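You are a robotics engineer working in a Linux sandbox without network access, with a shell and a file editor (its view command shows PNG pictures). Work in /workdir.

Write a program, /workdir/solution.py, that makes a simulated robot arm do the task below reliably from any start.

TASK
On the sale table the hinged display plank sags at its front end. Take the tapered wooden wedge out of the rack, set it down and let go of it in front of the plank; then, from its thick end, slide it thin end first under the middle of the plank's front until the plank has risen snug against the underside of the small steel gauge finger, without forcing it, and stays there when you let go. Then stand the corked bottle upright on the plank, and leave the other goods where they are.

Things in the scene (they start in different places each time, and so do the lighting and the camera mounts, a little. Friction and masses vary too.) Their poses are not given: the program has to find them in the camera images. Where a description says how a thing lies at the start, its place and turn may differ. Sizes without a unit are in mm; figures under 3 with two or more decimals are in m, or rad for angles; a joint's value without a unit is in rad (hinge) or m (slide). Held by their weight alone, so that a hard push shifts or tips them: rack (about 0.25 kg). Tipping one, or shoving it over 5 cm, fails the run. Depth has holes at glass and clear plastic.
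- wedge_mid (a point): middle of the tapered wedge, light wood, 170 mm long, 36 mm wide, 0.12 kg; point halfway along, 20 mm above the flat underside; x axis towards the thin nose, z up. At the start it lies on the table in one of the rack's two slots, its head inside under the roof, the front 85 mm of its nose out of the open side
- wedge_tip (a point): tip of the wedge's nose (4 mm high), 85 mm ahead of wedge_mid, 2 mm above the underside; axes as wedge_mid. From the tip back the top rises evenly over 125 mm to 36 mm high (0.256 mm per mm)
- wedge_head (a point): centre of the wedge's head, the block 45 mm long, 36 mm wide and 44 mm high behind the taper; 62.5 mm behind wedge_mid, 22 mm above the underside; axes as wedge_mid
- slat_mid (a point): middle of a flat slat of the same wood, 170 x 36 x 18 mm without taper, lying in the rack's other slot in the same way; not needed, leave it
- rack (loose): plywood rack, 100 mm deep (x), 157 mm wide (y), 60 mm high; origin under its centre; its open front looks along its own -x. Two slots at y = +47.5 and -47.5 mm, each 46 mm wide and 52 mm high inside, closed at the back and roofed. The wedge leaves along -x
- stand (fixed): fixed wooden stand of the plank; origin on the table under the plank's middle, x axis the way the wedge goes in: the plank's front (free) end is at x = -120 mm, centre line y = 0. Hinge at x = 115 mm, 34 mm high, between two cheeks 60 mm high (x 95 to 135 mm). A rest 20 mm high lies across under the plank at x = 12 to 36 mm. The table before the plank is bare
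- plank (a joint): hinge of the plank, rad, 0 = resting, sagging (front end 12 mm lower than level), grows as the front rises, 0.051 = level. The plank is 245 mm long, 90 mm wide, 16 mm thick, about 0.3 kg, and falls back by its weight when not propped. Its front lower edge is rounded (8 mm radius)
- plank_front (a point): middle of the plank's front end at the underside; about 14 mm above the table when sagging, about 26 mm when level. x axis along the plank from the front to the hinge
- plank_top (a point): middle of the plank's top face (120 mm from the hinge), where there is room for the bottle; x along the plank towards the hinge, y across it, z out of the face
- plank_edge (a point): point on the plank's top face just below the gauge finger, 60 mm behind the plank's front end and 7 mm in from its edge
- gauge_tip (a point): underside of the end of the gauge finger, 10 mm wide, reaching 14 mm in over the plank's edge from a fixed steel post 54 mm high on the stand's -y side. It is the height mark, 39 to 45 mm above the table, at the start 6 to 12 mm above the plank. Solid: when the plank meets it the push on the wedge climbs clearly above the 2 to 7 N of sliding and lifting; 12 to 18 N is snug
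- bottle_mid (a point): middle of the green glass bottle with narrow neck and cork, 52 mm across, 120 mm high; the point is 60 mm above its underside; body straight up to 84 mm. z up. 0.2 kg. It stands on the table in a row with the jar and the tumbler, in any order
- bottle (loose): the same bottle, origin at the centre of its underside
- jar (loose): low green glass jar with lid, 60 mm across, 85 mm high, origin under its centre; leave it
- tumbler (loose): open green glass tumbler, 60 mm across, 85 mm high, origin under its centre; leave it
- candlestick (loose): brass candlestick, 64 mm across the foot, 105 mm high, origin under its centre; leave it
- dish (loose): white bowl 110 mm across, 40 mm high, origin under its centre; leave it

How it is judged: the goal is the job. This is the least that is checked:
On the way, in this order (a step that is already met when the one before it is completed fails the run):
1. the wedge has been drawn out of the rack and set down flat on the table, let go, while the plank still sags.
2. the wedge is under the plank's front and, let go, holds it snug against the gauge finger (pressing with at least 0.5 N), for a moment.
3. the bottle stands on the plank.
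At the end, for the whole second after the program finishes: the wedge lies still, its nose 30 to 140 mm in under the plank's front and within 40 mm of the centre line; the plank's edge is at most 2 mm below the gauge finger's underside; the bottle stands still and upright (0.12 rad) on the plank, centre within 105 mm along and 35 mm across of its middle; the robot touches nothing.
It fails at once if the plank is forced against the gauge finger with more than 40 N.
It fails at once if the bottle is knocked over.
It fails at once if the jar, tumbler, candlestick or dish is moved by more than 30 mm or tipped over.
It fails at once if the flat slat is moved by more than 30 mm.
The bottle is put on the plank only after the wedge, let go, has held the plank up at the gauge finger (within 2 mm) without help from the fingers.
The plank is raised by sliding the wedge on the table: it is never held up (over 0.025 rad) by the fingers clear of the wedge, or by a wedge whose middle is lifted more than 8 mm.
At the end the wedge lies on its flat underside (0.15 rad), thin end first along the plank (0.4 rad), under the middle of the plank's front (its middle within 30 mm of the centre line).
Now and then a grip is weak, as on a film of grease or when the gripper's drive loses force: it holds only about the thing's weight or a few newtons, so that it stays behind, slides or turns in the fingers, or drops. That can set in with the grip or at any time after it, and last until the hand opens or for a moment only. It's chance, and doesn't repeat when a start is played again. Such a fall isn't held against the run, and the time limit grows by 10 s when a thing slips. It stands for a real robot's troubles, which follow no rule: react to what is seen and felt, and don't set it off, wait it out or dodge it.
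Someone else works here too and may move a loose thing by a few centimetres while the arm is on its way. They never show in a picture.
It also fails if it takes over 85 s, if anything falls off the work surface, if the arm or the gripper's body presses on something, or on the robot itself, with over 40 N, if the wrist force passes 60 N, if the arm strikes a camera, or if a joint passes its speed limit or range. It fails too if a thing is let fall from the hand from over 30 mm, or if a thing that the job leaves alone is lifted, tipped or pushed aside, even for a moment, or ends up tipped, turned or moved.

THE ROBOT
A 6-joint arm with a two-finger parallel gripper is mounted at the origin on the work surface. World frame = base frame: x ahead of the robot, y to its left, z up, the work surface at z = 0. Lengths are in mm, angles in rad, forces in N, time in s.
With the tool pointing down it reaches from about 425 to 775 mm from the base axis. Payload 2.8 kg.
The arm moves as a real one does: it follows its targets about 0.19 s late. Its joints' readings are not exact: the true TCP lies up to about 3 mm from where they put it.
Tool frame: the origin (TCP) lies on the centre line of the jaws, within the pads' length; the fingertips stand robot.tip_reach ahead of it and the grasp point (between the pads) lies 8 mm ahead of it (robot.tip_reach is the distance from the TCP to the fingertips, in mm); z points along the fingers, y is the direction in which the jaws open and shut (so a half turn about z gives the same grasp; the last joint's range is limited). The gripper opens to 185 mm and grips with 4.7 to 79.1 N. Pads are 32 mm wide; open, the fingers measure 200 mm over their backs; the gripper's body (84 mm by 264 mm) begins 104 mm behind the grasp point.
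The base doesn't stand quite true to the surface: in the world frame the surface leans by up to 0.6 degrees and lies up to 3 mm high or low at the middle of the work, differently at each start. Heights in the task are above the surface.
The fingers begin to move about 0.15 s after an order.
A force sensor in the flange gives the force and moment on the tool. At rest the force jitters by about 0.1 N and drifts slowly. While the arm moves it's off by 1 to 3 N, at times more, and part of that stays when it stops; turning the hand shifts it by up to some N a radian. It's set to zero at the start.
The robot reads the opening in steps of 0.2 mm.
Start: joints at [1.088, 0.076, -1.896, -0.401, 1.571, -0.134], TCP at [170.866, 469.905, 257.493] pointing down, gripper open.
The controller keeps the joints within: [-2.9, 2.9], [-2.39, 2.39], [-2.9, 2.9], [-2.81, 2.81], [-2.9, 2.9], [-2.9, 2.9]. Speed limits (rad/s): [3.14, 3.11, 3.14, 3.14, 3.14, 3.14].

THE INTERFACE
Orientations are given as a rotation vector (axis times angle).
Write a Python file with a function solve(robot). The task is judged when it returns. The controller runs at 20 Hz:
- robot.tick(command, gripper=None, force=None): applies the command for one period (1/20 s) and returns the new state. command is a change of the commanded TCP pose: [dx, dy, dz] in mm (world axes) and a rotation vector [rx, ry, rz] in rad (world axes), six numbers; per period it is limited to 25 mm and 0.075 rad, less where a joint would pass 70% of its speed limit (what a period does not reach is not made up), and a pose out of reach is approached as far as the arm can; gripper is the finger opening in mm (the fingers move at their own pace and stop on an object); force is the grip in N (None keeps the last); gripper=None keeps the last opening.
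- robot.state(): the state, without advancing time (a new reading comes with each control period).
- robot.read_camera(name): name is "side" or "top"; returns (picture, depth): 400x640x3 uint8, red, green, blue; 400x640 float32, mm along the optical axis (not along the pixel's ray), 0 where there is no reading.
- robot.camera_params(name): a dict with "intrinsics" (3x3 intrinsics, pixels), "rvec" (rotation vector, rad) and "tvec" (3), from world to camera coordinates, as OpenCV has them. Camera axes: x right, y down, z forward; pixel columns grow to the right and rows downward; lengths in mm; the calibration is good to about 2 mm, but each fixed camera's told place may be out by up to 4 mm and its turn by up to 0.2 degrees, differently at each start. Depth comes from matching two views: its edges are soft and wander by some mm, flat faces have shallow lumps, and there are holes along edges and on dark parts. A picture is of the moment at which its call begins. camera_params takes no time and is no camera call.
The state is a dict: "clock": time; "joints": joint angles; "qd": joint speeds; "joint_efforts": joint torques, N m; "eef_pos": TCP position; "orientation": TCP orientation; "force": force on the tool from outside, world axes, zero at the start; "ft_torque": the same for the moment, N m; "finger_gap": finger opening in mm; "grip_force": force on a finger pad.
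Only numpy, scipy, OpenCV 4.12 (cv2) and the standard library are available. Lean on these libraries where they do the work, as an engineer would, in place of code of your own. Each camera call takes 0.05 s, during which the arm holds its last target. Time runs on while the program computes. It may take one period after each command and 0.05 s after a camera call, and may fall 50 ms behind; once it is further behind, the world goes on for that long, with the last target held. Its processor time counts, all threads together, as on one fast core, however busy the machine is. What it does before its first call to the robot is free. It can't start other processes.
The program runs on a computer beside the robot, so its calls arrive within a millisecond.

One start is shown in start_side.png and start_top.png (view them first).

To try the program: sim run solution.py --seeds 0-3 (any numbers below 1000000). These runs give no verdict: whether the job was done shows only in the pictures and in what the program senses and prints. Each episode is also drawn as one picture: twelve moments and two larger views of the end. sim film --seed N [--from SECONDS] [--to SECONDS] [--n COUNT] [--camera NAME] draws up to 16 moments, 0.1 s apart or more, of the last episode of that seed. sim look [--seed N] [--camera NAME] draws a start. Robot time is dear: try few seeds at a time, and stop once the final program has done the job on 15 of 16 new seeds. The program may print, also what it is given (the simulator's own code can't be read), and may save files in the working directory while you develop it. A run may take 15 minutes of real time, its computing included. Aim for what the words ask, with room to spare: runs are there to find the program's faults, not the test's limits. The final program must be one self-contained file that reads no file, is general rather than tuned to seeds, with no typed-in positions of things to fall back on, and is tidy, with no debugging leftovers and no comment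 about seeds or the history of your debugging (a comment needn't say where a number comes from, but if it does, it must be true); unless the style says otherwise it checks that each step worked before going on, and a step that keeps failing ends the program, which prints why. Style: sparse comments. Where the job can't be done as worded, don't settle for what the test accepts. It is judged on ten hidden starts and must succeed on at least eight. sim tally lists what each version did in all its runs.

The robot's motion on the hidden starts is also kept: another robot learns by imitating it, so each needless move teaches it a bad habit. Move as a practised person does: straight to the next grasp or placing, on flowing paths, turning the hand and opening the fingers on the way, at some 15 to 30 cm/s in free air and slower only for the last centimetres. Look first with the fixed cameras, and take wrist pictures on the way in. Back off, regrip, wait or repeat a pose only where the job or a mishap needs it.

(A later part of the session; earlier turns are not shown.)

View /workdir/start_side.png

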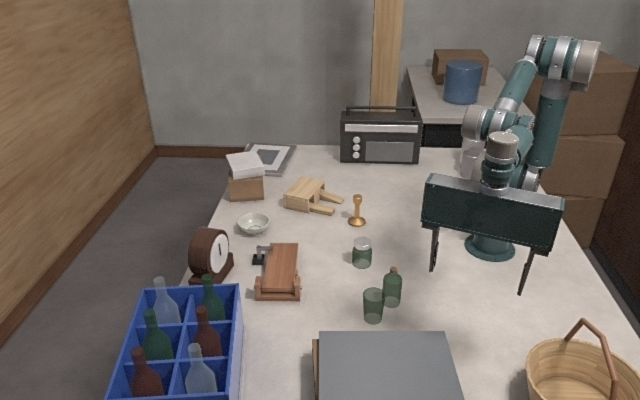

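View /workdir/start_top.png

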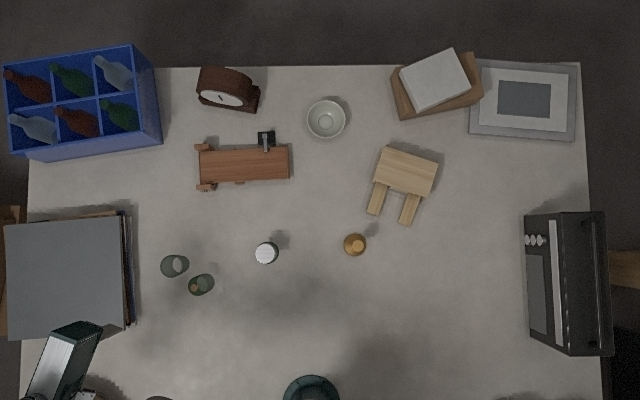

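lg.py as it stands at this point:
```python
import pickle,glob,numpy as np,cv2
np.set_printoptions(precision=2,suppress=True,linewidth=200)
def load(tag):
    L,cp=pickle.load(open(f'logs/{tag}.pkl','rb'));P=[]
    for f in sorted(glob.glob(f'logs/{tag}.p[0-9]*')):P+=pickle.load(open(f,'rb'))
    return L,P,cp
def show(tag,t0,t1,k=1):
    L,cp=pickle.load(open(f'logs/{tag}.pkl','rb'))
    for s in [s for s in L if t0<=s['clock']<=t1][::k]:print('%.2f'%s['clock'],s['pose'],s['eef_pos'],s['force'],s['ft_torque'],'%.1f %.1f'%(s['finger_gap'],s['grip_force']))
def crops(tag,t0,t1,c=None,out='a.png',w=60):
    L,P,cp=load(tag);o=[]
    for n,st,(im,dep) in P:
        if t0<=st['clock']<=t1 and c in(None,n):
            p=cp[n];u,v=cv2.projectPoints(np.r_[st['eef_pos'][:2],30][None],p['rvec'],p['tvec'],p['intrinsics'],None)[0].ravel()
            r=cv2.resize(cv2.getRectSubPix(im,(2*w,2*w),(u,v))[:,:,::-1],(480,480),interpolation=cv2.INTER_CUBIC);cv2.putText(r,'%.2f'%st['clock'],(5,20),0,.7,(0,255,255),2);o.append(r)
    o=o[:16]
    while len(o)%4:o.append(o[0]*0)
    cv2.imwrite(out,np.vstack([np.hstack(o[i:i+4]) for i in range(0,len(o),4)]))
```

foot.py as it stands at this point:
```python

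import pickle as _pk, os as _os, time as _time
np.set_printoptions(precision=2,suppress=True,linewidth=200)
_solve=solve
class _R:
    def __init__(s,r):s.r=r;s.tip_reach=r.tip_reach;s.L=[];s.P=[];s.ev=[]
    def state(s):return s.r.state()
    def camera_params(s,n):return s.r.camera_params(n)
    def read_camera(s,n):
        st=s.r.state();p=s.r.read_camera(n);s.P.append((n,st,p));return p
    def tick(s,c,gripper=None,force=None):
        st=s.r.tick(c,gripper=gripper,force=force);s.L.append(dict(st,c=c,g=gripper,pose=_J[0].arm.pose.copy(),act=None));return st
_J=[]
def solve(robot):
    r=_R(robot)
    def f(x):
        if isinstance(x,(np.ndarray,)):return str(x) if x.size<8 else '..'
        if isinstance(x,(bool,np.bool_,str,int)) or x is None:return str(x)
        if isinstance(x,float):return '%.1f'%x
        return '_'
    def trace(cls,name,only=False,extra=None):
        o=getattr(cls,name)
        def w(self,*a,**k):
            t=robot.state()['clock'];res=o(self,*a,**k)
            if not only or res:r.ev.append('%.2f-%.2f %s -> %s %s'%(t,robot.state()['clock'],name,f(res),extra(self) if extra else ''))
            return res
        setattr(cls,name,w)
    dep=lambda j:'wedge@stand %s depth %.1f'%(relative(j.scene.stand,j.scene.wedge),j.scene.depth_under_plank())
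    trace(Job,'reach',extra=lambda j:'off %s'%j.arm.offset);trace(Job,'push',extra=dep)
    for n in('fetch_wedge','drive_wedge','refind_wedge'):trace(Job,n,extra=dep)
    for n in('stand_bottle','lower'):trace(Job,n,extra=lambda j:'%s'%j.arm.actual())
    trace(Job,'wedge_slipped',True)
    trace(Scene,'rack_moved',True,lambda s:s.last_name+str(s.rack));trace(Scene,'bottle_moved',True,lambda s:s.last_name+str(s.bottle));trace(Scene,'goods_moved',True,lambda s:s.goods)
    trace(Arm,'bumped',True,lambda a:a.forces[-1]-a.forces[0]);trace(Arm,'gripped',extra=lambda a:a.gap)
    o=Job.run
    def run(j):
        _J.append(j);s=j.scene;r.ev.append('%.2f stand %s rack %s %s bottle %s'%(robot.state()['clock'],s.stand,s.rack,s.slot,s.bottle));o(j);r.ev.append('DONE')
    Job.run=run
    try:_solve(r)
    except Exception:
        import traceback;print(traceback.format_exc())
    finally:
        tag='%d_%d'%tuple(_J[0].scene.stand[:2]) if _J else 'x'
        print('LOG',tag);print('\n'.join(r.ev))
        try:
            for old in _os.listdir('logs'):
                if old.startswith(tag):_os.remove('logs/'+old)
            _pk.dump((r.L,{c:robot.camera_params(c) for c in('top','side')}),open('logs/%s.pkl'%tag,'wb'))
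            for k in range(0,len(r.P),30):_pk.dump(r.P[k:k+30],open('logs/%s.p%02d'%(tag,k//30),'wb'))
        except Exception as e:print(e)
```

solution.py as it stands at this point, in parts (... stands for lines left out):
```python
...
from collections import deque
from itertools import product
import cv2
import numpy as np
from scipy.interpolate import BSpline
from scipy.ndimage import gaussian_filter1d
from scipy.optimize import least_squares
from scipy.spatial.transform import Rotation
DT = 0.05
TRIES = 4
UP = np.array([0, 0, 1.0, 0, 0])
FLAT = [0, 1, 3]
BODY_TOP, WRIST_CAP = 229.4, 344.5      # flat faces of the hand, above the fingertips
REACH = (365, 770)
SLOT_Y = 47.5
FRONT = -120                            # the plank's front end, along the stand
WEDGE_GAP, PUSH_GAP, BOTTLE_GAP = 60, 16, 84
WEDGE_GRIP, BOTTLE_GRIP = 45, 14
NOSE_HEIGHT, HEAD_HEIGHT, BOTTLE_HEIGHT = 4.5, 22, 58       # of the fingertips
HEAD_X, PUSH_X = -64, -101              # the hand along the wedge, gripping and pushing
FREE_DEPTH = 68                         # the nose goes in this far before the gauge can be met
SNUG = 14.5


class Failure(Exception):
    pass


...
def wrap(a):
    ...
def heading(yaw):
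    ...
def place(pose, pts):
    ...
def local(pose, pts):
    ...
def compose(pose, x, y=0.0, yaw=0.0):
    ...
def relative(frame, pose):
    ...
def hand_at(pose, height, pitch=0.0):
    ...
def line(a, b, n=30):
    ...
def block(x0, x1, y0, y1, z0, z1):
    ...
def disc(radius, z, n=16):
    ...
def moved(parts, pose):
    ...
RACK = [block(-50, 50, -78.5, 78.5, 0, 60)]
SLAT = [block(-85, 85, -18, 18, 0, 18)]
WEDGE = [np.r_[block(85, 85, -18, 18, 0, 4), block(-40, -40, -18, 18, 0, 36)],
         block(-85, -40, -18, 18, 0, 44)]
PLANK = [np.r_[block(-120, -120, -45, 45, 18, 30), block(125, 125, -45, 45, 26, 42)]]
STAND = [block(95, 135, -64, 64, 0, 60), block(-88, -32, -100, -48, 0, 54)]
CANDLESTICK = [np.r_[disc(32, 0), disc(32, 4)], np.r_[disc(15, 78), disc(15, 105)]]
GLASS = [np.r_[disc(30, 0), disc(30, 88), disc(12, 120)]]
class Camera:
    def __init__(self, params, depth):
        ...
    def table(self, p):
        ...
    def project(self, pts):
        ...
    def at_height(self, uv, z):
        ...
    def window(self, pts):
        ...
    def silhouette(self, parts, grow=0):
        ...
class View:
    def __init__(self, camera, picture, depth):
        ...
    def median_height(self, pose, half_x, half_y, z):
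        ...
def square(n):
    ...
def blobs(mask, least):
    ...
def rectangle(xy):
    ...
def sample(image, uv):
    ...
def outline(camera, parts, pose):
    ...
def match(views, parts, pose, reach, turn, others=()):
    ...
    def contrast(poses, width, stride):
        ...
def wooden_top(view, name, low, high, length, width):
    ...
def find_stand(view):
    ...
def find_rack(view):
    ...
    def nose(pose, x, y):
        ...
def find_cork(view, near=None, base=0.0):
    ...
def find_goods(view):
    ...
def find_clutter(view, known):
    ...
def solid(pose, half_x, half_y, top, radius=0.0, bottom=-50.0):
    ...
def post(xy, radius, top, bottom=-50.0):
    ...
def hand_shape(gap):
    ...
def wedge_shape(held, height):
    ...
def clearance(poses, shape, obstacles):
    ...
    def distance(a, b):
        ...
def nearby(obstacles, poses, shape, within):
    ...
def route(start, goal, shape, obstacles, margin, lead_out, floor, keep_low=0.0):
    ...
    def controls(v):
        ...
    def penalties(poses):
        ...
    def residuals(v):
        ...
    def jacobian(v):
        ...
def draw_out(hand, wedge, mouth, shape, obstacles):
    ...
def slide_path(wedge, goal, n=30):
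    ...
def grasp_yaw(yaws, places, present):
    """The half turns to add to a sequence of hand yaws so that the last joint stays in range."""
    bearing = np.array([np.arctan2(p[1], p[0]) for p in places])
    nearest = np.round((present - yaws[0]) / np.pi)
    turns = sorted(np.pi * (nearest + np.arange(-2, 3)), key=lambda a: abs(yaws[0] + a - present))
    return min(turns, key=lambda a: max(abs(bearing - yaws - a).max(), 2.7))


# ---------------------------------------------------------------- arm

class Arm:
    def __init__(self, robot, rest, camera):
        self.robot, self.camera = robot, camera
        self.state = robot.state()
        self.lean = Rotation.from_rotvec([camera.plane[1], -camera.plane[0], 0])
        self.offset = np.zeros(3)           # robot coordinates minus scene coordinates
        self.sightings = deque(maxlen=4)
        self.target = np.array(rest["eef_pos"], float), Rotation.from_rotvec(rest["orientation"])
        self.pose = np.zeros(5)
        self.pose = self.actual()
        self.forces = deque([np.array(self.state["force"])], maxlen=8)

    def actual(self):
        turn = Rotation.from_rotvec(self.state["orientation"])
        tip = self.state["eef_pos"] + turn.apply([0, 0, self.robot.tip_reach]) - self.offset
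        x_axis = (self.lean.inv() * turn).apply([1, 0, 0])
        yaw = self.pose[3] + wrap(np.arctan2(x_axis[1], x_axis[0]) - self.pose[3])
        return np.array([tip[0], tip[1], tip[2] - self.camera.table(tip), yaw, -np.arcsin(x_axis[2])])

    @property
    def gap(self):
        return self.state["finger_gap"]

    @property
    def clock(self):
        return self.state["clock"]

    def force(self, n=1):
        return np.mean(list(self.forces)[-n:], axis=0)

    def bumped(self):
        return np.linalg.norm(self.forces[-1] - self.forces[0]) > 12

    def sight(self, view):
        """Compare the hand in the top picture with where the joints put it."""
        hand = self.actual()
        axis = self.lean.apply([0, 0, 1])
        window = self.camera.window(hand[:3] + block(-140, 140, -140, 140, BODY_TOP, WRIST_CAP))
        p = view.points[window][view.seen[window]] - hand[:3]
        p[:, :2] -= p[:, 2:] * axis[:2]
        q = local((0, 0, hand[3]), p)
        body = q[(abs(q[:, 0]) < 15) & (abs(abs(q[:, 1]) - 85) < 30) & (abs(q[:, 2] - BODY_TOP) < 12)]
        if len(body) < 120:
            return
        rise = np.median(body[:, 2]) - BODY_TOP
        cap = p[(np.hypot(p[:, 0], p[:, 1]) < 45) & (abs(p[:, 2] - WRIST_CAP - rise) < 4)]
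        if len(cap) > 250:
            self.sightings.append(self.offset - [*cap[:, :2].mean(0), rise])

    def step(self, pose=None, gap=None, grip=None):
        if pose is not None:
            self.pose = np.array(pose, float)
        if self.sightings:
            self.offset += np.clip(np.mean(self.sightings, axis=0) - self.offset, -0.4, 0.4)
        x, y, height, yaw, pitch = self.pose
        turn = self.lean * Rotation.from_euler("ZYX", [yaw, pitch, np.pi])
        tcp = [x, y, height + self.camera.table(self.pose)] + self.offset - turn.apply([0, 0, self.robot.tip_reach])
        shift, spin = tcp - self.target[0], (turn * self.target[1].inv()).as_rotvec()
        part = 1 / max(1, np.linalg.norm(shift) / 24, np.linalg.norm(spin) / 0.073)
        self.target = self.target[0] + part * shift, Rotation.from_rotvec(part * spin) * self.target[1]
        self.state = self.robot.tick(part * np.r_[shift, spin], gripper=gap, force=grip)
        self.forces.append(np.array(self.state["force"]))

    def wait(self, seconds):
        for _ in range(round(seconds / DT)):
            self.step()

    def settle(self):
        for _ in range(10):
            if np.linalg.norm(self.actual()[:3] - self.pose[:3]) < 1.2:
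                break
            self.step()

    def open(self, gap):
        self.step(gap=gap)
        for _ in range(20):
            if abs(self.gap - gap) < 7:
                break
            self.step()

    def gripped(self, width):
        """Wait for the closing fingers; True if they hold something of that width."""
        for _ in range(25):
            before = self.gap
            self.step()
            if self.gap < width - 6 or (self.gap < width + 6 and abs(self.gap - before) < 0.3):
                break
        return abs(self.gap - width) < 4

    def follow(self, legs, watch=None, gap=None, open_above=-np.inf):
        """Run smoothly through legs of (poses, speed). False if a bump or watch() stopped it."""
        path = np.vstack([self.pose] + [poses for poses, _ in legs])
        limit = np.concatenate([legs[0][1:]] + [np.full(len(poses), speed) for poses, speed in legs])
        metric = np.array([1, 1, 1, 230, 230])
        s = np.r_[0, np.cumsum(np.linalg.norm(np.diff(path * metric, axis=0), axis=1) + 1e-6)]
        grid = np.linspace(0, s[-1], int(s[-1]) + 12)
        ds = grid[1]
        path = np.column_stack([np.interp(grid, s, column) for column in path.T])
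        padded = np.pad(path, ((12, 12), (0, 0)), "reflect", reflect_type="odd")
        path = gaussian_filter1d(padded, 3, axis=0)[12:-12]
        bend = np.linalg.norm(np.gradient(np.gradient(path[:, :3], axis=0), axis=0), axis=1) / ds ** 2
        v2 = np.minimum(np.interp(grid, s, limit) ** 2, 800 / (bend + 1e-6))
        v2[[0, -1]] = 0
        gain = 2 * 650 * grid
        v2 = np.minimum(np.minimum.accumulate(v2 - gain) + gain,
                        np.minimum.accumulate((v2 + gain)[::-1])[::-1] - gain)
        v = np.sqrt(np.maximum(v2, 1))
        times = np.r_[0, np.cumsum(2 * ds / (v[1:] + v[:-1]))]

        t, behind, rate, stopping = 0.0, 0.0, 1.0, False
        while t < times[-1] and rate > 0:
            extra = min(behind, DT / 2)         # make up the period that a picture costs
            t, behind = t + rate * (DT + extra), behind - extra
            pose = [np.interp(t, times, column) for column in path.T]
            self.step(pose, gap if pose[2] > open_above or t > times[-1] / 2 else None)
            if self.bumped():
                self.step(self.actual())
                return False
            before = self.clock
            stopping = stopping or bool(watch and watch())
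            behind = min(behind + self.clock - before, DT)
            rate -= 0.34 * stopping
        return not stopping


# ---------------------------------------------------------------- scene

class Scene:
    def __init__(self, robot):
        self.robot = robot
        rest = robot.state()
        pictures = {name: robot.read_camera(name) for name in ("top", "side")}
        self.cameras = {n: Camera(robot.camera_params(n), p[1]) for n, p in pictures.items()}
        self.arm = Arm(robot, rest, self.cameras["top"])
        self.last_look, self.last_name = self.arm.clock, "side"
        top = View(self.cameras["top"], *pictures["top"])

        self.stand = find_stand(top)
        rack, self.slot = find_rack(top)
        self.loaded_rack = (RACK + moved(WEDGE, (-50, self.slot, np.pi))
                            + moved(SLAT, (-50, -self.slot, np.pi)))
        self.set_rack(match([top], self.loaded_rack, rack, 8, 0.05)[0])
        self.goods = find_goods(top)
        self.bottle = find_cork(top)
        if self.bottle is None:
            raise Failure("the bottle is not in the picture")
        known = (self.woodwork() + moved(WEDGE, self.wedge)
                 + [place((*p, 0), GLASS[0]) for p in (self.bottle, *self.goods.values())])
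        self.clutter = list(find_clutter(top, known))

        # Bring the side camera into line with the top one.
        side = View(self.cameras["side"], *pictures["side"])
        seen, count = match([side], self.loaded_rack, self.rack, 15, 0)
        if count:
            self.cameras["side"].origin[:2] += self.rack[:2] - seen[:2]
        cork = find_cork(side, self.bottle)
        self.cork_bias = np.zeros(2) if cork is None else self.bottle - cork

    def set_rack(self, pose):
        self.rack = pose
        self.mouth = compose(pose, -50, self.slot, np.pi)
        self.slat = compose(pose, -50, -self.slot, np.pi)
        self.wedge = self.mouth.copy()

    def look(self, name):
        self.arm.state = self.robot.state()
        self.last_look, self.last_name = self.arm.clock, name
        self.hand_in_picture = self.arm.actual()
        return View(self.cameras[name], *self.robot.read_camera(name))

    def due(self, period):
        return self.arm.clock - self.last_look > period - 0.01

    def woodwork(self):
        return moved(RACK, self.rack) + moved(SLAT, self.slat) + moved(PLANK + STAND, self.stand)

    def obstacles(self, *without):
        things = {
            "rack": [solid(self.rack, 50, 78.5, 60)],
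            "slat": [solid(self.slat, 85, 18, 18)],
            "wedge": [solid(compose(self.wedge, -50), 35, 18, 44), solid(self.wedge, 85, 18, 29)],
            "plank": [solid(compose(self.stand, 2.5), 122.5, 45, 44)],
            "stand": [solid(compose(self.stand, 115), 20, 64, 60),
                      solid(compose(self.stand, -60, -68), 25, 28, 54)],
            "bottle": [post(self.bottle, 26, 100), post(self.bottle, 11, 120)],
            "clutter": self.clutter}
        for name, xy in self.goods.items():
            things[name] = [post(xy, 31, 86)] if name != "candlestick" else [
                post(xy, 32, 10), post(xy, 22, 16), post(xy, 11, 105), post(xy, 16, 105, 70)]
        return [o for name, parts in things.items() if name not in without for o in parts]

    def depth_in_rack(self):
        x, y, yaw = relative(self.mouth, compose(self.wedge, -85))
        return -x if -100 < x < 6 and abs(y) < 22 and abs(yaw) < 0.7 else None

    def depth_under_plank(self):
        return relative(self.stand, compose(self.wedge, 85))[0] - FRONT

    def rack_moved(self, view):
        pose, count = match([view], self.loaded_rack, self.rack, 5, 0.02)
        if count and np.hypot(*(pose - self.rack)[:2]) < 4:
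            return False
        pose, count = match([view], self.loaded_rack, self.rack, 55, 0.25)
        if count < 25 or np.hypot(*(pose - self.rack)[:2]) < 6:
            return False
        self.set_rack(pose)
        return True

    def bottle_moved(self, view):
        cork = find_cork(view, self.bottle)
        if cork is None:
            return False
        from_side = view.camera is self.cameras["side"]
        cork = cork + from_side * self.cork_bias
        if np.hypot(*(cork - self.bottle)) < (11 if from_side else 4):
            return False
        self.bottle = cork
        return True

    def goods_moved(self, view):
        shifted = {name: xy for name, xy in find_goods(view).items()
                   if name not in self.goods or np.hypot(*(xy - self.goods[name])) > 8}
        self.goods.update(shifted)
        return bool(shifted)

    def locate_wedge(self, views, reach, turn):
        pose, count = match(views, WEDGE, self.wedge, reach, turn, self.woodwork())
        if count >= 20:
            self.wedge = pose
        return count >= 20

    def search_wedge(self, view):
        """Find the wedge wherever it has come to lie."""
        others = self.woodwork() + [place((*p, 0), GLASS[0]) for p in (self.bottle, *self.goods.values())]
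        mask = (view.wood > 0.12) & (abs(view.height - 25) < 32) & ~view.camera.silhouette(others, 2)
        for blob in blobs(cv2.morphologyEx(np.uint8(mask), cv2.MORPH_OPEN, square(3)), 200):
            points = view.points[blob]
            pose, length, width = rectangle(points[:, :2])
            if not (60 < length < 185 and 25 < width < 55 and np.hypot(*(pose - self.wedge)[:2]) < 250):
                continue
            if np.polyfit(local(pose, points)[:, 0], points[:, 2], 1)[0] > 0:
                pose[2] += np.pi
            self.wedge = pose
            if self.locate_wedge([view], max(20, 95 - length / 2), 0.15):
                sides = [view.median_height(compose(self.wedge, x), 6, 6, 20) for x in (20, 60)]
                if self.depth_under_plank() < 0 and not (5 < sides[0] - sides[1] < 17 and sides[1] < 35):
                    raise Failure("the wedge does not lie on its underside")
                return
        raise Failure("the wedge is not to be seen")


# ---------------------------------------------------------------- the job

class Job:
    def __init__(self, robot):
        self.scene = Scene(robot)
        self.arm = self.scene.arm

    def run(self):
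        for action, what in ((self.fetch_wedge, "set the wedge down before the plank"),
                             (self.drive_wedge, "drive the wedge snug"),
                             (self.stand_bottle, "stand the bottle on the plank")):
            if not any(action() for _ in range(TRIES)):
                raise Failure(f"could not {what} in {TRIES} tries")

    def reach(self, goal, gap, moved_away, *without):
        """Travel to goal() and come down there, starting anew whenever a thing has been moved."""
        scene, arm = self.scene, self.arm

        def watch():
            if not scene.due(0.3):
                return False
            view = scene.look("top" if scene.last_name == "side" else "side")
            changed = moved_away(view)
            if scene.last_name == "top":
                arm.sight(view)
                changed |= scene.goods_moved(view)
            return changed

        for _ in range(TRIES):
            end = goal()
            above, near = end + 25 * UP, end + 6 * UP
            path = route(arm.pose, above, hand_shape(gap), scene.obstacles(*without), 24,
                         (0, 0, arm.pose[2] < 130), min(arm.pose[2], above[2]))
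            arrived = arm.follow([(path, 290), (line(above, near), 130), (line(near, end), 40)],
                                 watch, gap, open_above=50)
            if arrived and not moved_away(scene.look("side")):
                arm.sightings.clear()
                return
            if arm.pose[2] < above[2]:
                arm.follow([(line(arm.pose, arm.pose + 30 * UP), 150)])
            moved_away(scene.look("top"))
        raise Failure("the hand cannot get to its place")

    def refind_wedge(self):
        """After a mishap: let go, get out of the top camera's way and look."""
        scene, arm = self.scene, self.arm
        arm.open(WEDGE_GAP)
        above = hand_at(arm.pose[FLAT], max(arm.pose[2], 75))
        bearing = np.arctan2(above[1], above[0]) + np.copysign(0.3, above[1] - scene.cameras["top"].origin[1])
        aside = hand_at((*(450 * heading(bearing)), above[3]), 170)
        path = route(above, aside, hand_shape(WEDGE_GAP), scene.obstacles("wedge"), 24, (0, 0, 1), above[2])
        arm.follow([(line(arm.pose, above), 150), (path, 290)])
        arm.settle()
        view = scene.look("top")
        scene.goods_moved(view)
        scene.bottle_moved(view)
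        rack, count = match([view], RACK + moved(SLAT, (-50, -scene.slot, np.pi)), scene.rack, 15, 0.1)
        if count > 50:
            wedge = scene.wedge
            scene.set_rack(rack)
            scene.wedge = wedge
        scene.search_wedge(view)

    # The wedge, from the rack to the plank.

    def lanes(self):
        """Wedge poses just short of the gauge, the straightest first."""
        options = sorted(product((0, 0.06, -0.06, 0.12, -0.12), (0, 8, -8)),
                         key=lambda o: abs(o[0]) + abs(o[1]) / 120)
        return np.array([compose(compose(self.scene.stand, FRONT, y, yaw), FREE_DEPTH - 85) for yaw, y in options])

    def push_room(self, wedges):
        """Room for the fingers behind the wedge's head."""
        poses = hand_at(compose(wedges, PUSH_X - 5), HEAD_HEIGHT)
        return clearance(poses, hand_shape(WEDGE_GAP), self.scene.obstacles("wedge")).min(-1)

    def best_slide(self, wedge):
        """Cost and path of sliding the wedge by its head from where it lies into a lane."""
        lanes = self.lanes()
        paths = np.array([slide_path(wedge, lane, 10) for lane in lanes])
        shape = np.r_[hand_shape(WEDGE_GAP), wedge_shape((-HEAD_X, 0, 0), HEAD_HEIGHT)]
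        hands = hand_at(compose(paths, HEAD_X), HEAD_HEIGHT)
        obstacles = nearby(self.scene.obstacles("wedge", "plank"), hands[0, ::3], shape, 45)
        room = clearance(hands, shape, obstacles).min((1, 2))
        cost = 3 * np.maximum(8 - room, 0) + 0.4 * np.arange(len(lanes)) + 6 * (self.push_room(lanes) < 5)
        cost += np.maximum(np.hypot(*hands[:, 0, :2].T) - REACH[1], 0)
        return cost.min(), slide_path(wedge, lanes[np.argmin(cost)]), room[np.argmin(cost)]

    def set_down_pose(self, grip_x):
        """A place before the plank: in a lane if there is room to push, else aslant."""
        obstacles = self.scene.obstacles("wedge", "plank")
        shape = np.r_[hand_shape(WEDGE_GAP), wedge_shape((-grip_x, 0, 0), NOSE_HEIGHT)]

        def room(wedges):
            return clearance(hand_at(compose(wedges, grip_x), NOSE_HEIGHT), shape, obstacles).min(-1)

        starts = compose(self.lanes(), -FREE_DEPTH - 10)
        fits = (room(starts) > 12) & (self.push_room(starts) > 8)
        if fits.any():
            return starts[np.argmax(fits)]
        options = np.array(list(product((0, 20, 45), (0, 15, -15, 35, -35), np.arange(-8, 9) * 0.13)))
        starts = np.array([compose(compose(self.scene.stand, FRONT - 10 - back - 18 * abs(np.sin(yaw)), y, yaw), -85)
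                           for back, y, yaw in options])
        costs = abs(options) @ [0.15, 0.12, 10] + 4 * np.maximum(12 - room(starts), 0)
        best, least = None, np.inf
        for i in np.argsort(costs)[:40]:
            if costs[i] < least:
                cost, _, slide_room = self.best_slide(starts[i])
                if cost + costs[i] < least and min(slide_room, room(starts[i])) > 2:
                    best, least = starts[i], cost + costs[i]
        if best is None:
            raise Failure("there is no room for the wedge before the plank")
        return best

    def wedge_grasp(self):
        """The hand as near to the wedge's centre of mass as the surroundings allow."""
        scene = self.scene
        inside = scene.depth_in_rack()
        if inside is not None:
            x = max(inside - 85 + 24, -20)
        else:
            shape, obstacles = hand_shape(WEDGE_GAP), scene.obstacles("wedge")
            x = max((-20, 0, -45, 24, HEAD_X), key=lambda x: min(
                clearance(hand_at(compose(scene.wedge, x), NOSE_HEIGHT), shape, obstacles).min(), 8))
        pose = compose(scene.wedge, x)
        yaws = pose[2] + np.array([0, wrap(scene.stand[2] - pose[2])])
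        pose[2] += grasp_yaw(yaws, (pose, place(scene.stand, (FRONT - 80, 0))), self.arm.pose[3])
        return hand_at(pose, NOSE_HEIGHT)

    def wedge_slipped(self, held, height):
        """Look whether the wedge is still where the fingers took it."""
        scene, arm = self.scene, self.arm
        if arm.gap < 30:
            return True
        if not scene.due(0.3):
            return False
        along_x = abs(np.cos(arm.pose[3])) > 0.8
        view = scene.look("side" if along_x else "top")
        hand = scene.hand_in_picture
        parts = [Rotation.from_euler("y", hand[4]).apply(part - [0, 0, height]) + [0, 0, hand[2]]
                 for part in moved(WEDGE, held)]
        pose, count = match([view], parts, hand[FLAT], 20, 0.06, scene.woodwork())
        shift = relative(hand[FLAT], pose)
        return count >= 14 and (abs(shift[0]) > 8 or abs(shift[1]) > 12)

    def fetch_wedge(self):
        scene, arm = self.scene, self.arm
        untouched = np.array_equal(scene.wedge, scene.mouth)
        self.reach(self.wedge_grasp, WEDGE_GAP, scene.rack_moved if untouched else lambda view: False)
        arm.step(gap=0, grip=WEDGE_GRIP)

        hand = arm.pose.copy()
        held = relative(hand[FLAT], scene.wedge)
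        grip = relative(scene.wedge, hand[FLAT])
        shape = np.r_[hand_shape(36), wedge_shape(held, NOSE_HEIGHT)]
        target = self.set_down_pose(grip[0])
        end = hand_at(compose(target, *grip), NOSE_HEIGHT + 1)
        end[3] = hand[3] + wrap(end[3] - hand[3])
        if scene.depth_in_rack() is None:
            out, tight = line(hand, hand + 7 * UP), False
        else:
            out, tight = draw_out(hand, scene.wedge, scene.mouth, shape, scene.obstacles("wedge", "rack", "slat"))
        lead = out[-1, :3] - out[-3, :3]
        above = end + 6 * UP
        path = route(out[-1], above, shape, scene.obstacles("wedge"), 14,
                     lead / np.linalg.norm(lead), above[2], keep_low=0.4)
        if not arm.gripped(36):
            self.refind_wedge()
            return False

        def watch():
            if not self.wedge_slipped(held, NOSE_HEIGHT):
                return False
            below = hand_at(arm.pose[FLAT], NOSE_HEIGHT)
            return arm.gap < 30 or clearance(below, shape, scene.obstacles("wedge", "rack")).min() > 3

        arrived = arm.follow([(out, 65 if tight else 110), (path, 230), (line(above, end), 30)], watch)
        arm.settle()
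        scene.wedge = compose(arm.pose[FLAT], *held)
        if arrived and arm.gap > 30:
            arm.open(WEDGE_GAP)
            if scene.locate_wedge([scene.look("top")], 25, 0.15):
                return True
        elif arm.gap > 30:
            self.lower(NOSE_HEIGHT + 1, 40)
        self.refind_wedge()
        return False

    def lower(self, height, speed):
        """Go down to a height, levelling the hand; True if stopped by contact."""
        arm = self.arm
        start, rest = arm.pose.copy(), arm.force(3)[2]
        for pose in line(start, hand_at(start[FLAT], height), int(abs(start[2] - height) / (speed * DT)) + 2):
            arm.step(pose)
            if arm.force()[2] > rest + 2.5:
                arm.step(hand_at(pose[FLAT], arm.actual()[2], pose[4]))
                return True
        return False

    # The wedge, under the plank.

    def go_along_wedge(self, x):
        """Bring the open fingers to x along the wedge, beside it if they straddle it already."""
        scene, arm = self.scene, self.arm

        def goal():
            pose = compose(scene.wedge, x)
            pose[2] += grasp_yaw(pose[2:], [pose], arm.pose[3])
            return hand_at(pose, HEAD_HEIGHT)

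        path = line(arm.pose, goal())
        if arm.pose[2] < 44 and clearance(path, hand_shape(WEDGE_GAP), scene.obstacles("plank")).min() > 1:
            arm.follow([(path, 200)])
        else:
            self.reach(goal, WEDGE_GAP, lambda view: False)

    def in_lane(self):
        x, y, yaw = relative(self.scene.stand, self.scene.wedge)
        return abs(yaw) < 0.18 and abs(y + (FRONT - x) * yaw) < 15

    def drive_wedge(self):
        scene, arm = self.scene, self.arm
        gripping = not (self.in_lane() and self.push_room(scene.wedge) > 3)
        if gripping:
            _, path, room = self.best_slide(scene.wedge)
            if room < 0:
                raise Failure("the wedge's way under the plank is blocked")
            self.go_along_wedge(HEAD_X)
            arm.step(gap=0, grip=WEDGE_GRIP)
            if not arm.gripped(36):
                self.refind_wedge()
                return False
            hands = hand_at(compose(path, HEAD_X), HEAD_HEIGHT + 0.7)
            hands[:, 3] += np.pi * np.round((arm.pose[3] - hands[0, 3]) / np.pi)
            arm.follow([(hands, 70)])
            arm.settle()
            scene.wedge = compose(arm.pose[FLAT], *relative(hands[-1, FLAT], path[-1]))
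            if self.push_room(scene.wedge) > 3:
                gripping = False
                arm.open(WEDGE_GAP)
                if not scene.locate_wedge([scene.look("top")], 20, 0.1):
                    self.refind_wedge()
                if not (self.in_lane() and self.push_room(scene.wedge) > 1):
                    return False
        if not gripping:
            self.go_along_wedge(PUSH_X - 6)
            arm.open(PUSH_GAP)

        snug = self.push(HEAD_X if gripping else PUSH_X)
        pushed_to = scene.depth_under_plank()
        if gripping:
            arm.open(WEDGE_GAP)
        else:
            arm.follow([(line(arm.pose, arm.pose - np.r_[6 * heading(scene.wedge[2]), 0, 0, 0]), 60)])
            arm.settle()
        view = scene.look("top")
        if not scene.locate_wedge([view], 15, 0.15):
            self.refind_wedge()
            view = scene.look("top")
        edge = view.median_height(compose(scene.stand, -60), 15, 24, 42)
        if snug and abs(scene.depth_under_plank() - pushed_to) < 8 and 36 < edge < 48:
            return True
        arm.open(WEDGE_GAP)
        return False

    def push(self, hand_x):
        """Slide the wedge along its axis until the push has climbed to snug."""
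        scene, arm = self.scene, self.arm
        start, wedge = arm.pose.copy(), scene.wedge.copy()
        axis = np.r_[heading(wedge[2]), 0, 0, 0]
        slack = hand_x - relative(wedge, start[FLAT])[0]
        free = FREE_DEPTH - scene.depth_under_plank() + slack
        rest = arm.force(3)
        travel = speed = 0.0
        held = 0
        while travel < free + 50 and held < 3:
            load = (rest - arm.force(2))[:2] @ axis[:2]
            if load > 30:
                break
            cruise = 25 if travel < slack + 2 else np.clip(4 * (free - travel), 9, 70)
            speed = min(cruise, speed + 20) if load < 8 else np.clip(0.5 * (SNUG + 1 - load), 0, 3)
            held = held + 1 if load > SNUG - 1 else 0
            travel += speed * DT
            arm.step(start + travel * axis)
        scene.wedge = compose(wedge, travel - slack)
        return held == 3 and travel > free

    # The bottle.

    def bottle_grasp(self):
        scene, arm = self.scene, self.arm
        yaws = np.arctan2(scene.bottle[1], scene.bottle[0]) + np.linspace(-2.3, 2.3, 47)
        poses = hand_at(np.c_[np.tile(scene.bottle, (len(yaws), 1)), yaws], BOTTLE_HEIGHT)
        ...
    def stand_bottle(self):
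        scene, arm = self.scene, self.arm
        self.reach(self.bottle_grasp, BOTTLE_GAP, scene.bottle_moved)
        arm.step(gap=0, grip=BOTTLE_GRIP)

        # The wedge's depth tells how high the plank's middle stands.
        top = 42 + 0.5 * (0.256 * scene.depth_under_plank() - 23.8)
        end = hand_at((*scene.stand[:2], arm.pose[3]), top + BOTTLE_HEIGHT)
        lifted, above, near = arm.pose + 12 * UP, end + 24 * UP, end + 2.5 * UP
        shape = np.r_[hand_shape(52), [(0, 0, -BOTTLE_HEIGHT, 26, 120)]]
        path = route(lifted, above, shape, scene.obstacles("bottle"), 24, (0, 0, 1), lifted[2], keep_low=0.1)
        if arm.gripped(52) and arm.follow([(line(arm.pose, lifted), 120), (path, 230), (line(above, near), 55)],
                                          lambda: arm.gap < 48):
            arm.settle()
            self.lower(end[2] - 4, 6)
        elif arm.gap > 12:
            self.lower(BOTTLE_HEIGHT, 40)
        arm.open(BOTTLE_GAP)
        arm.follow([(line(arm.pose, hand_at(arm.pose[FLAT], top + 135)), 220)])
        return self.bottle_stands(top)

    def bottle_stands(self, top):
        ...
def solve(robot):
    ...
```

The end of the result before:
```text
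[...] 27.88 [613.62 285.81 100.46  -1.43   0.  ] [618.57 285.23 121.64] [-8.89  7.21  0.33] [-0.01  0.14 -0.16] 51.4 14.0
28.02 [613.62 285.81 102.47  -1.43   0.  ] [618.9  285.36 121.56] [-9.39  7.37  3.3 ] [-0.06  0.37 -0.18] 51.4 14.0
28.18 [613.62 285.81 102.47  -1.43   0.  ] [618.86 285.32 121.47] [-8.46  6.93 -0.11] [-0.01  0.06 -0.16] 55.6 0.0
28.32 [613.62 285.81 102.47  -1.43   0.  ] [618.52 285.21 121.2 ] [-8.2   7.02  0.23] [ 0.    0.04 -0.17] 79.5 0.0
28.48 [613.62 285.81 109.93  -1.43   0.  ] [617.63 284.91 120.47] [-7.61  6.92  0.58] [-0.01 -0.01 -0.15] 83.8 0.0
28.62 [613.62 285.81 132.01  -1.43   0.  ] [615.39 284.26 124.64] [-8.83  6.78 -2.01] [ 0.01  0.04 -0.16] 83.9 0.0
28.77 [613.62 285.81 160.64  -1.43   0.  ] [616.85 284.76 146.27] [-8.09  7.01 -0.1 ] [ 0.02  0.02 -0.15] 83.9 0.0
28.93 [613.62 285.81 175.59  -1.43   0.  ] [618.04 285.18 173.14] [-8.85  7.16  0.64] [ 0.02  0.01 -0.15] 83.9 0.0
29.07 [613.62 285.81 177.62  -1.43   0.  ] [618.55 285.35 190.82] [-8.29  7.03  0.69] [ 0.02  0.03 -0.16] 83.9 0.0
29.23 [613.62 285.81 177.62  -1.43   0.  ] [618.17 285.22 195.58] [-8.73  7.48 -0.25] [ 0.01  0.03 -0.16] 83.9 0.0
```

```bash
cd /workdir; cat > ed.py <<'E'
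s=open('solution.py').read()
def rep(a,b):
    global s
    assert s.count(a)==1,(a,s.count(a)); s=s.replace(a,b)
def between(a,b,new):
    global s
    i=s.index(a);j=s.index(b,i);s=s[:i]+new+s[j:]
def save():open('solution.py','w').write(s)
E
python3 - <<'E'
from ed import *
rep('''        self.arm.state = self.robot.state()
        self.last_look, self.last_name = self.arm.clock, name
        self.hand_in_picture = self.arm.actual()
''','''        self.arm.state = self.robot.state()
        self.last_look, self.last_name = self.arm.clock, name
''')
rep('''        return self.state["clock"]''','''        return self.robot.state()["clock"]''')
rep('hand = scene.hand_in_picture','hand = arm.actual()')
rep('''            before = self.clock
            stopping = stopping or bool(watch and watch())
            behind = min(behind + self.clock - before, DT)
''','''            before = self.clock
            stopping = stopping or bool(watch and watch())
            behind = min(behind + DT * round((self.clock - before) / DT - 0.3), DT)
''')
rep('WEDGE_GAP, PUSH_GAP, BOTTLE_GAP = 60, 16, 84','WEDGE_GAP, PUSH_GAP, BOTTLE_GAP = 60, 22, 84')
rep('SNUG = 14.5','SNUG = 15\nSTIFFNESS = 3.5                         # of the arm against the push, N/mm')
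rep('''    def search_wedge(self, view):''','''    def wedge_as_left(self, view):
        """Confirm that the wedge lies where the fingers squared it up; it may have slid lengthwise."""
        pose, count = match([view], WEDGE, self.wedge, 30, 0.06, self.woodwork())
        x, y, _ = relative(compose(self.wedge, HEAD_X), compose(pose, HEAD_X))
        if count < 14 or abs(y) > 6:
            return False
        self.wedge = compose(self.wedge, x)
        return True

    def plank_propped(self, view):
        """The plank's front is up at the gauge's height and the wedge has not backed out."""
        pose, count = match([view], WEDGE, self.wedge, 12, 0.1, self.woodwork())
        if count >= 14 and relative(self.wedge, pose)[0] < -7:
            return False
        return view.median_height(compose(self.stand, -90), 21, 24, 42) > 35.5

    def search_wedge(self, view):''')
rep('''            if scene.locate_wedge([scene.look("top")], 25, 0.15):
''','''            if scene.wedge_as_left(scene.look("top")):
''')
rep('if not scene.locate_wedge([scene.look("top")], 20, 0.1):','if not scene.wedge_as_left(scene.look("top")):')
between('    def locate_wedge','    def wedge_as_left','')
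rep('''            self.wedge = pose
            if self.locate_wedge([view], max(20, 95 - length / 2), 0.15):
''','''            pose, count = match([view], WEDGE, pose, max(20, 95 - length / 2), 0.15, self.woodwork())
            if count >= 20:
                self.wedge = pose
''')
between('        snug = self.push(HEAD_X','    # The bottle.','''        snug = self.push(HEAD_X if gripping else PUSH_X)
        if gripping:
            arm.open(WEDGE_GAP)
        else:
            arm.follow([(line(arm.pose, arm.pose - np.r_[20 * heading(scene.wedge[2]), 0, 0, 0]), 120)])
        if snug:
            self.reach(self.bottle_grasp, BOTTLE_GAP, scene.bottle_moved)
            if scene.plank_propped(scene.look("top")):
                return True
        self.refind_wedge()
        return False

    def push(self, hand_x):
        """Slide the wedge along its axis until the push has climbed to snug."""
        scene, arm = self.scene, self.arm
        start, wedge = arm.pose.copy(), scene.wedge.copy()
        axis = np.r_[heading(wedge[2]), 0, 0, 0]
        slack = hand_x - relative(wedge, start[FLAT])[0]
        free = FREE_DEPTH - scene.depth_under_plank() + slack
        rest = arm.force(2)
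        travel = speed = load = 0.0
        under_way = deque(maxlen=5)         # steps that the lagging arm has yet to make
        while travel < free + 55 and load < SNUG - 1:
            speed = min(speed + 20, 30 if travel < slack else 70)
            if travel > free - 0.12 * speed or load > 9:
                speed = np.clip(5 * (SNUG + 1 - load - STIFFNESS * sum(under_way)), 0, 12) \\
                    + np.clip(6 * (free - travel), 0, 50) * (load < 9)
            under_way.append(min(speed, 12) * DT)
            travel += speed * DT
            arm.step(start + travel * axis)
            load = (rest - arm.force(2))[:2] @ axis[:2]
        scene.wedge = compose(wedge, (arm.actual() - start) @ axis - slack)
        return load >= SNUG - 1 and scene.depth_under_plank() > FREE_DEPTH

''')
rep('''        self.reach(self.bottle_grasp, BOTTLE_GAP, scene.bottle_moved)
        arm.step(gap=0, grip=BOTTLE_GRIP)''','''        if np.linalg.norm(arm.pose[:3] - [*scene.bottle, BOTTLE_HEIGHT]) > 1:
            self.reach(self.bottle_grasp, BOTTLE_GAP, scene.bottle_moved)
        arm.step(gap=0, grip=BOTTLE_GRIP)''')
rep('np.copysign(0.3,','np.copysign(0.5,')
save()
E
sed -i "s/    trace(Job,'wedge_slipped',True)/    trace(Job,'wedge_slipped',True);trace(Scene,'plank_propped');trace(Scene,'wedge_as_left')/" foot.py
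cat > fin.py <<'E'
import sys
from lg import *
import solution as S
def final(tag):
    L,P,cp=load(tag);tops=[p for p in P if p[0]=='top'];cam=S.Camera(cp['top'],tops[0][2][1]);v0=S.View(cam,*tops[0][2]);st=S.find_stand(v0)
    g=[s for s in L if 45<s['finger_gap']<56 and s['grip_force']>3]
    tp=[p for p in tops if not g or p[1]['clock']<g[0]['clock']][-1];v=S.View(cam,*tp[2])
    pose,c=S.match([v],S.WEDGE,S.compose(st,-112),30,.35,S.moved(S.PLANK+S.STAND,st))
    h=[x.median_height(S.compose(st,-90),21,24,42) for x in (v0,v)]
    print(tag,'t=%.1f'%tp[1]['clock'],'wedge',S.relative(st,pose),c,'plank front height',np.round(h,1))
    u,w=cam.project(S.place(st,(-100,0,30)));r=cv2.resize(cv2.getRectSubPix(tp[2][0],(100,80),(u,w))[:,:,::-1],None,fx=4.8,fy=4.8,interpolation=cv2.INTER_CUBIC);cv2.putText(r,tag,(5,20),0,.7,(0,255,255),2);return r
o=[final(t) for t in sys.argv[1:]]
while len(o)%4:o.append(o[0]*0)
cv2.imwrite('a.png',np.vstack([np.hstack(o[i:i+4]) for i in range(0,len(o),4)]))
E
cat > go.sh <<'E'
cat solution.py foot.py $2 > dev.py; sim run dev.py --seeds $1 | tee last.txt | grep -v 'printed:\|drawn'; python3 fin.py $(grep LOG last.txt | awk '{print $2}')
E
sh go.sh 0-3
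```

View /workdir/a.png

```text
seed 0: ran (23.98 s, 0.18 s of it while the program computed)
  peaks (forces smoothed over 0.04 s; joint_speed as a share of its limit): {'wrist_N': 15.5, 'joint_speed': 0.39}
    LOG 545_249
    0.20 stand [545.66 249.19   1.38] rack [ 535.45 -212.84    0.05] -47.5 bottle [368.79 226.32]
    0.20-4.00 reach -> None off [-2.05 -0.74 -0.78]
    4.13-4.38 gripped -> True 35.948
    9.13-9.13 wedge_as_left -> True 
    0.20-9.13 fetch_wedge -> True wedge@stand [-218.96    0.      0.  ] depth -14.0
    10.53-14.98 push -> True wedge@stand [-109.01   -0.      0.  ] depth 96.0
    15.23-15.23 bumped -> True [ 3.56 10.96 -4.95]
    15.33-15.33 bumped -> True [ 5.26 11.46 -6.5 ]
    15.43-15.43 bumped -> True [ 5.97 13.7  -6.35]
    15.58-15.58 bumped -> True [ 5.62 10.15 -5.74]
    15.28-17.98 reach -> None off [-2.4   0.42 -0.47]
    18.03-18.03 plank_propped -> True 
    9.13-18.03 drive_wedge -> True wedge@stand [-109.01   -0.      0.  ] depth 96.0
    18.08-18.48 gripped -> True 51.6
    20.68-21.33 lower -> True [546.27 249.67 101.67  -1.75  -0.  ]
    18.03-22.68 stand_bottle -> True [545.34 249.38 176.39  -1.75  -0.  ]
    DONE
seed 1: ran (25.06 s, 0.16 s of it while the program computed)
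  peaks (forces smoothed over 0.04 s; joint_speed as a share of its limit): {'wrist_N': 13.63, 'joint_speed': 0.36}
    LOG 613_285
    0.20 stand [613.62 285.81   1.76] rack [ 545.92 -266.07    0.2 ] 47.5 bottle [418.59 162.65]
    0.20-3.90 reach -> None off [ 4.81 -2.98  0.02]
    4.01-4.31 gripped -> True 35.948
    9.56-9.56 wedge_as_left -> True 
    0.20-9.56 fetch_wedge -> True wedge@stand [-213.75   -0.      0.  ] depth -8.7
    10.96-16.06 push -> True wedge@stand [-104.46    0.      0.  ] depth 100.5
    16.36-16.36 bumped -> True [-2.38 14.18  2.7 ]
    16.46-16.46 bumped -> True [-1.99 12.11  2.46]
    16.56-16.56 bumped -> True [-2.14 14.06  2.63]
    16.41-18.81 reach -> None off [ 5.39 -3.87 -0.36]
    18.86-18.86 plank_propped -> True 
    9.56-18.86 drive_wedge -> True wedge@stand [-104.46    0.      0.  ] depth 100.5
    18.91-19.31 gripped -> True 51.772
    21.71-22.41 lower -> True [614.29 286.58 102.32  -1.33  -0.  ]
    18.86-23.76 stand_bottle -> True [613.35 286.26 176.99  -1.33  -0.  ]
    DONE
seed 2: ran (6.56 s, 0.11 s of it while the program computed)
  peaks (forces smoothed over 0.04 s; joint_speed as a share of its limit): {'wrist_N': 1.94, 'joint_speed': 0.25}; upsets: ['bottle was moved 19 mm at 1.7 s']
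    Stopped: the hand cannot get to its place
    LOG 509_184
    0.21 stand [509.77 184.94   1.4 ] rack [ 510.95 -275.23   -0.22] -47.5 bottle [379.38 239.68]
    1.66-1.66 goods_moved -> True {'jar': array([ 51.67, 566.26]), 'candlestick': array([ 375.53, -115.72]), 'tumbler': array([312.45,  24.81])}
    3.61-3.61 goods_moved -> True {'jar': array([369.53, 143.29]), 'candlestick': array([ 375.53, -115.72]), 'tumbler': array([312.45,  24.81])}
    4.36-4.36 goods_moved -> True {'jar': array([ 52.15, 565.08]), 'candlestick': array([ 375.53, -115.72]), 'tumbler': array([312.45,  24.81])}
    5.11-5.11 goods_moved -> True {'jar': array([369.3 , 141.96]), 'candlestick': array([ 375.53, -115.72]), 'tumbler': array([312.45,  24.81])}
seed 3: ran (25.29 s, 0.24 s of it while the program computed)
  peaks (forces smoothed over 0.04 s; joint_speed as a share of its limit): {'wrist_N': 28.08, 'joint_speed': 0.34}; upsets: ['bottle was moved 25 mm at 1.3 s']
    LOG 569_237
    0.20 stand [569.25 237.01   1.61] rack [ 616.7  -375.16   -0.3 ] 47.5 bottle [458.53 244.55]
    0.20-4.40 reach -> None off [2.66 0.09 0.74]
    4.54-4.79 gripped -> True 36.292
    9.14-9.14 wedge_as_left -> True 
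    0.20-9.14 fetch_wedge -> True wedge@stand [-219.6    -5.98    0.06] depth -14.8
    9.14-10.89 reach -> None off [-0.03  1.94  2.09]
    11.29-15.89 push -> True wedge@stand [-110.94    0.54    0.06] depth 93.9
    16.19-16.19 bumped -> True [-0.93 14.13  0.45]
    16.29-16.29 bumped -> True [-1.2  12.27  0.47]
    16.39-16.39 bumped -> True [-1.32 14.57  0.13]
    16.49-16.49 bottle_moved -> True top[445.78 266.12]
    16.94-16.94 bumped -> True [  3.12 -12.   -12.97]
    17.04-17.04 bumped -> True [ -0.48 -21.5  -19.6 ]
    17.34-17.34 bumped -> True [-3.   12.29 12.52]
    17.44-17.44 bumped -> True [ 1.04 21.68 20.38]
    16.24-19.44 reach -> None off [2.83 0.73 1.37]
    19.49-19.49 plank_propped -> True 
    9.14-19.49 drive_wedge -> True wedge@stand [-110.94    0.54    0.06] depth 93.9
    19.54-19.94 gripped -> True 51.256
    21.94-22.59 lower -> True [569.73 237.47 101.23  -1.26  -0.  ]
    19.49-23.94 stand_bottle -> True [568.96 237.24 176.11  -1.26  -0.  ]
    DONE
4 run
545_249 t=18.0 wedge [-108.57   -5.74   -0.03] 28 plank front height [33.  43.1]
613_285 t=18.8 wedge [-101.56   -4.12   -0.09] 22 plank front height [32.1 44.6]
509_184 t=5.2 wedge [-87.33  36.06   0.  ] 0 plank front height [30.5 31.6]
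569_237 t=19.4 wedge [-114.44   -3.2     0.08] 27 plank front height [32.7 42.9]
```

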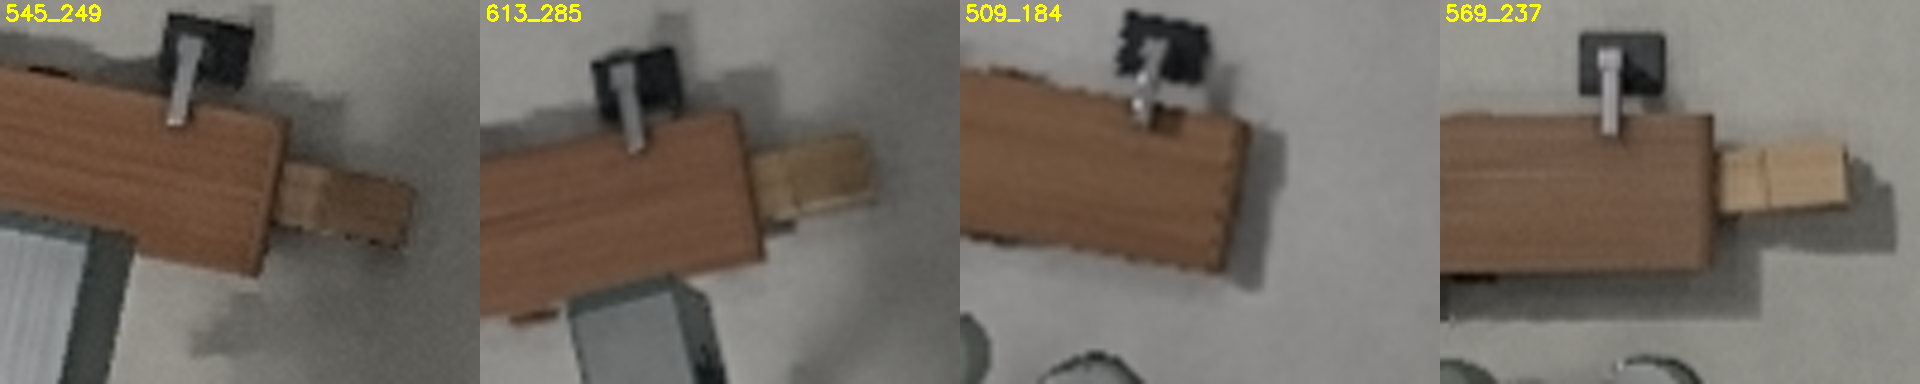

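```bash
cd /workdir; cat > t4.py <<'E'
import sys
from lg import *
import solution as S
class R:
    tip_reach=19.
    def state(s):return s.st
for tag in sys.argv[1:]:
    L,P,cp=load(tag);tops=[p for p in P if p[0]=='top'];cam=S.Camera(cp['top'],tops[0][2][1]);r=R();r.st=tops[0][1];arm=S.Arm(r,r.st,cam);print(tag)
    T=np.array([s['clock'] for s in L]);X=np.array([s['eef_pos'] for s in L]);V=np.gradient(X,T,axis=0)
    for n,st,pic in tops:
        arm.state=st;arm.sightings.clear();arm.sight(S.View(cam,*pic))
        if arm.sightings:print('  %.2f'%st['clock'],st['eef_pos'].round(),'v',V[np.argmin(abs(T-st['clock']))].round(),arm.sightings[0])
E
python3 t4.py 545_249 569_237
```

```text
545_249
  1.00 [223. 379. 238.] v [ 136. -256.  -61.] [-11.4    1.45  -1.28]
  1.60 [294. 236. 203.] v [ 115. -264.  -65.] [-4.68  1.7  -1.09]
  2.20 [353.  87. 170.] v [  88. -274.  -68.] [-0.77  0.51 -0.91]
  2.80 [398. -66. 130.] v [  86. -275.  -73.] [-2.1  -0.54 -0.61]
  3.40 [ 445. -215.   80.] v [  71. -233. -118.] [-0.54 -4.56 -0.57]
  6.23 [ 374. -268.   50.] v [58. 33. 27.] [ 1.26 -4.31 -0.73]
  6.53 [ 392. -251.   55.] v [66. 89. 13.] [-0.89 -4.75 -0.33]
  6.83 [ 411. -219.   59.] v [ 70. 137.   8.] [ 0.58 -4.6  -0.48]
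  7.13 [ 426. -174.   58.] v [ 51. 178.  -0.] [-0.93 -4.05  0.02]
  7.43 [ 440. -122.   59.] v [ 51. 194.   5.] [-1.3  -2.46 -0.98]
  7.73 [454. -65.  60.] v [ 64. 210.   5.] [ 0.38 -2.06 -0.42]
  8.03 [477.  -5.  54.] v [ 96. 217. -43.] [ 1.31 -0.07 -0.84]
  8.33 [500.  46.  41.] v [ 59. 117. -43.] [ 0.05  1.48 -0.25]
  9.08 [507.  61.  29.] v [ 1.  1. -0.] [-1.85  0.8  -0.29]
  15.48 [504.  40.  45.] v [-0.  1.  0.] [-2.82  0.67  0.49]
  16.08 [502.  40.  65.] v [13. -0. 91.] [-3.    0.8   0.06]
  16.68 [466.  41.  96.] v [-227.   36.   69.] [-1.35 -0.43 -0.51]
  17.28 [365. 155. 112.] v [-59. 276.  -3.] [-3.46  1.33 -0.5 ]
  17.88 [369. 226.  92.] v [  3.   7. -63.] [-1.77  1.93 -1.25]
  17.98 [368. 226.  87.] v [  3.   7. -63.] [-2.03  1.74 -1.15]
569_237
  1.00 [219. 380. 239.] v [ 129. -255.  -55.] [-1.11  3.82  0.81]
  1.60 [291. 240. 210.] v [ 127. -250.  -57.] [-0.42  4.16  1.17]
  2.20 [363. 100. 182.] v [ 125. -255.  -59.] [3.52 2.62 0.86]
  2.80 [431. -42. 147.] v [ 127. -254.  -62.] [0.69 0.73 1.17]
  3.40 [ 501. -183.  108.] v [ 136. -257.  -76.] [ 2.12 -0.27  0.16]
  4.00 [ 558. -298.   52.] v [ 35. -78. -92.] [ 4.45 -2.71  0.91]
  6.64 [ 520. -186.   41.] v [130. 120. -20.] [5.46 0.31 1.01]
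  6.94 [ 557. -156.   36.] v [136. 103. -13.] [5.36 1.16 1.26]
  7.24 [ 591. -124.   33.] v [104. 140.  -7.] [6.33 2.86 0.63]
  7.54 [607. -75.  32.] v [ 20. 208.  -4.] [4.38 2.45 0.52]
  7.84 [601. -14.  31.] v [-52. 227.   5.] [2.97 3.1  0.83]
  8.14 [587.  35.  29.] v [-29.  96. -12.] [1.88 3.31 2.2 ]
  9.09 [584.  46.  23.] v [-4.  2. -6.] [2.73 2.95 1.7 ]
  9.69 [581.  41.  62.] v [ 44. -66. 242.] [-2.82  2.49  2.98]
  10.29 [605. -52. 119.] v [  10. -204. -102.] [2.8  1.38 1.2 ]
  16.44 [583.  24.  41.] v [1. 1. 6.] [2.52 1.69 1.59]
  17.09 [582.  30.  63.] v [32. 42. 52.] [ 0.97 -2.48  1.86]
  17.49 [581.  29.  64.] v [-9.  3. -4.] [ 3.58 -3.14  1.95]
  18.09 [572.  57. 100.] v [-84. 162. 168.] [ 5.03 -2.3   1.52]
  18.69 [480. 182. 129.] v [-115.  272.  -10.] [1.56 2.98 0.87]
  19.29 [451. 266.  88.] v [-14.   5. -93.] [1.44 5.86 1.73]
  19.44 [450. 266.  78.] v [ -9.   2. -58.] [0.27 4.79 2.  ]
```

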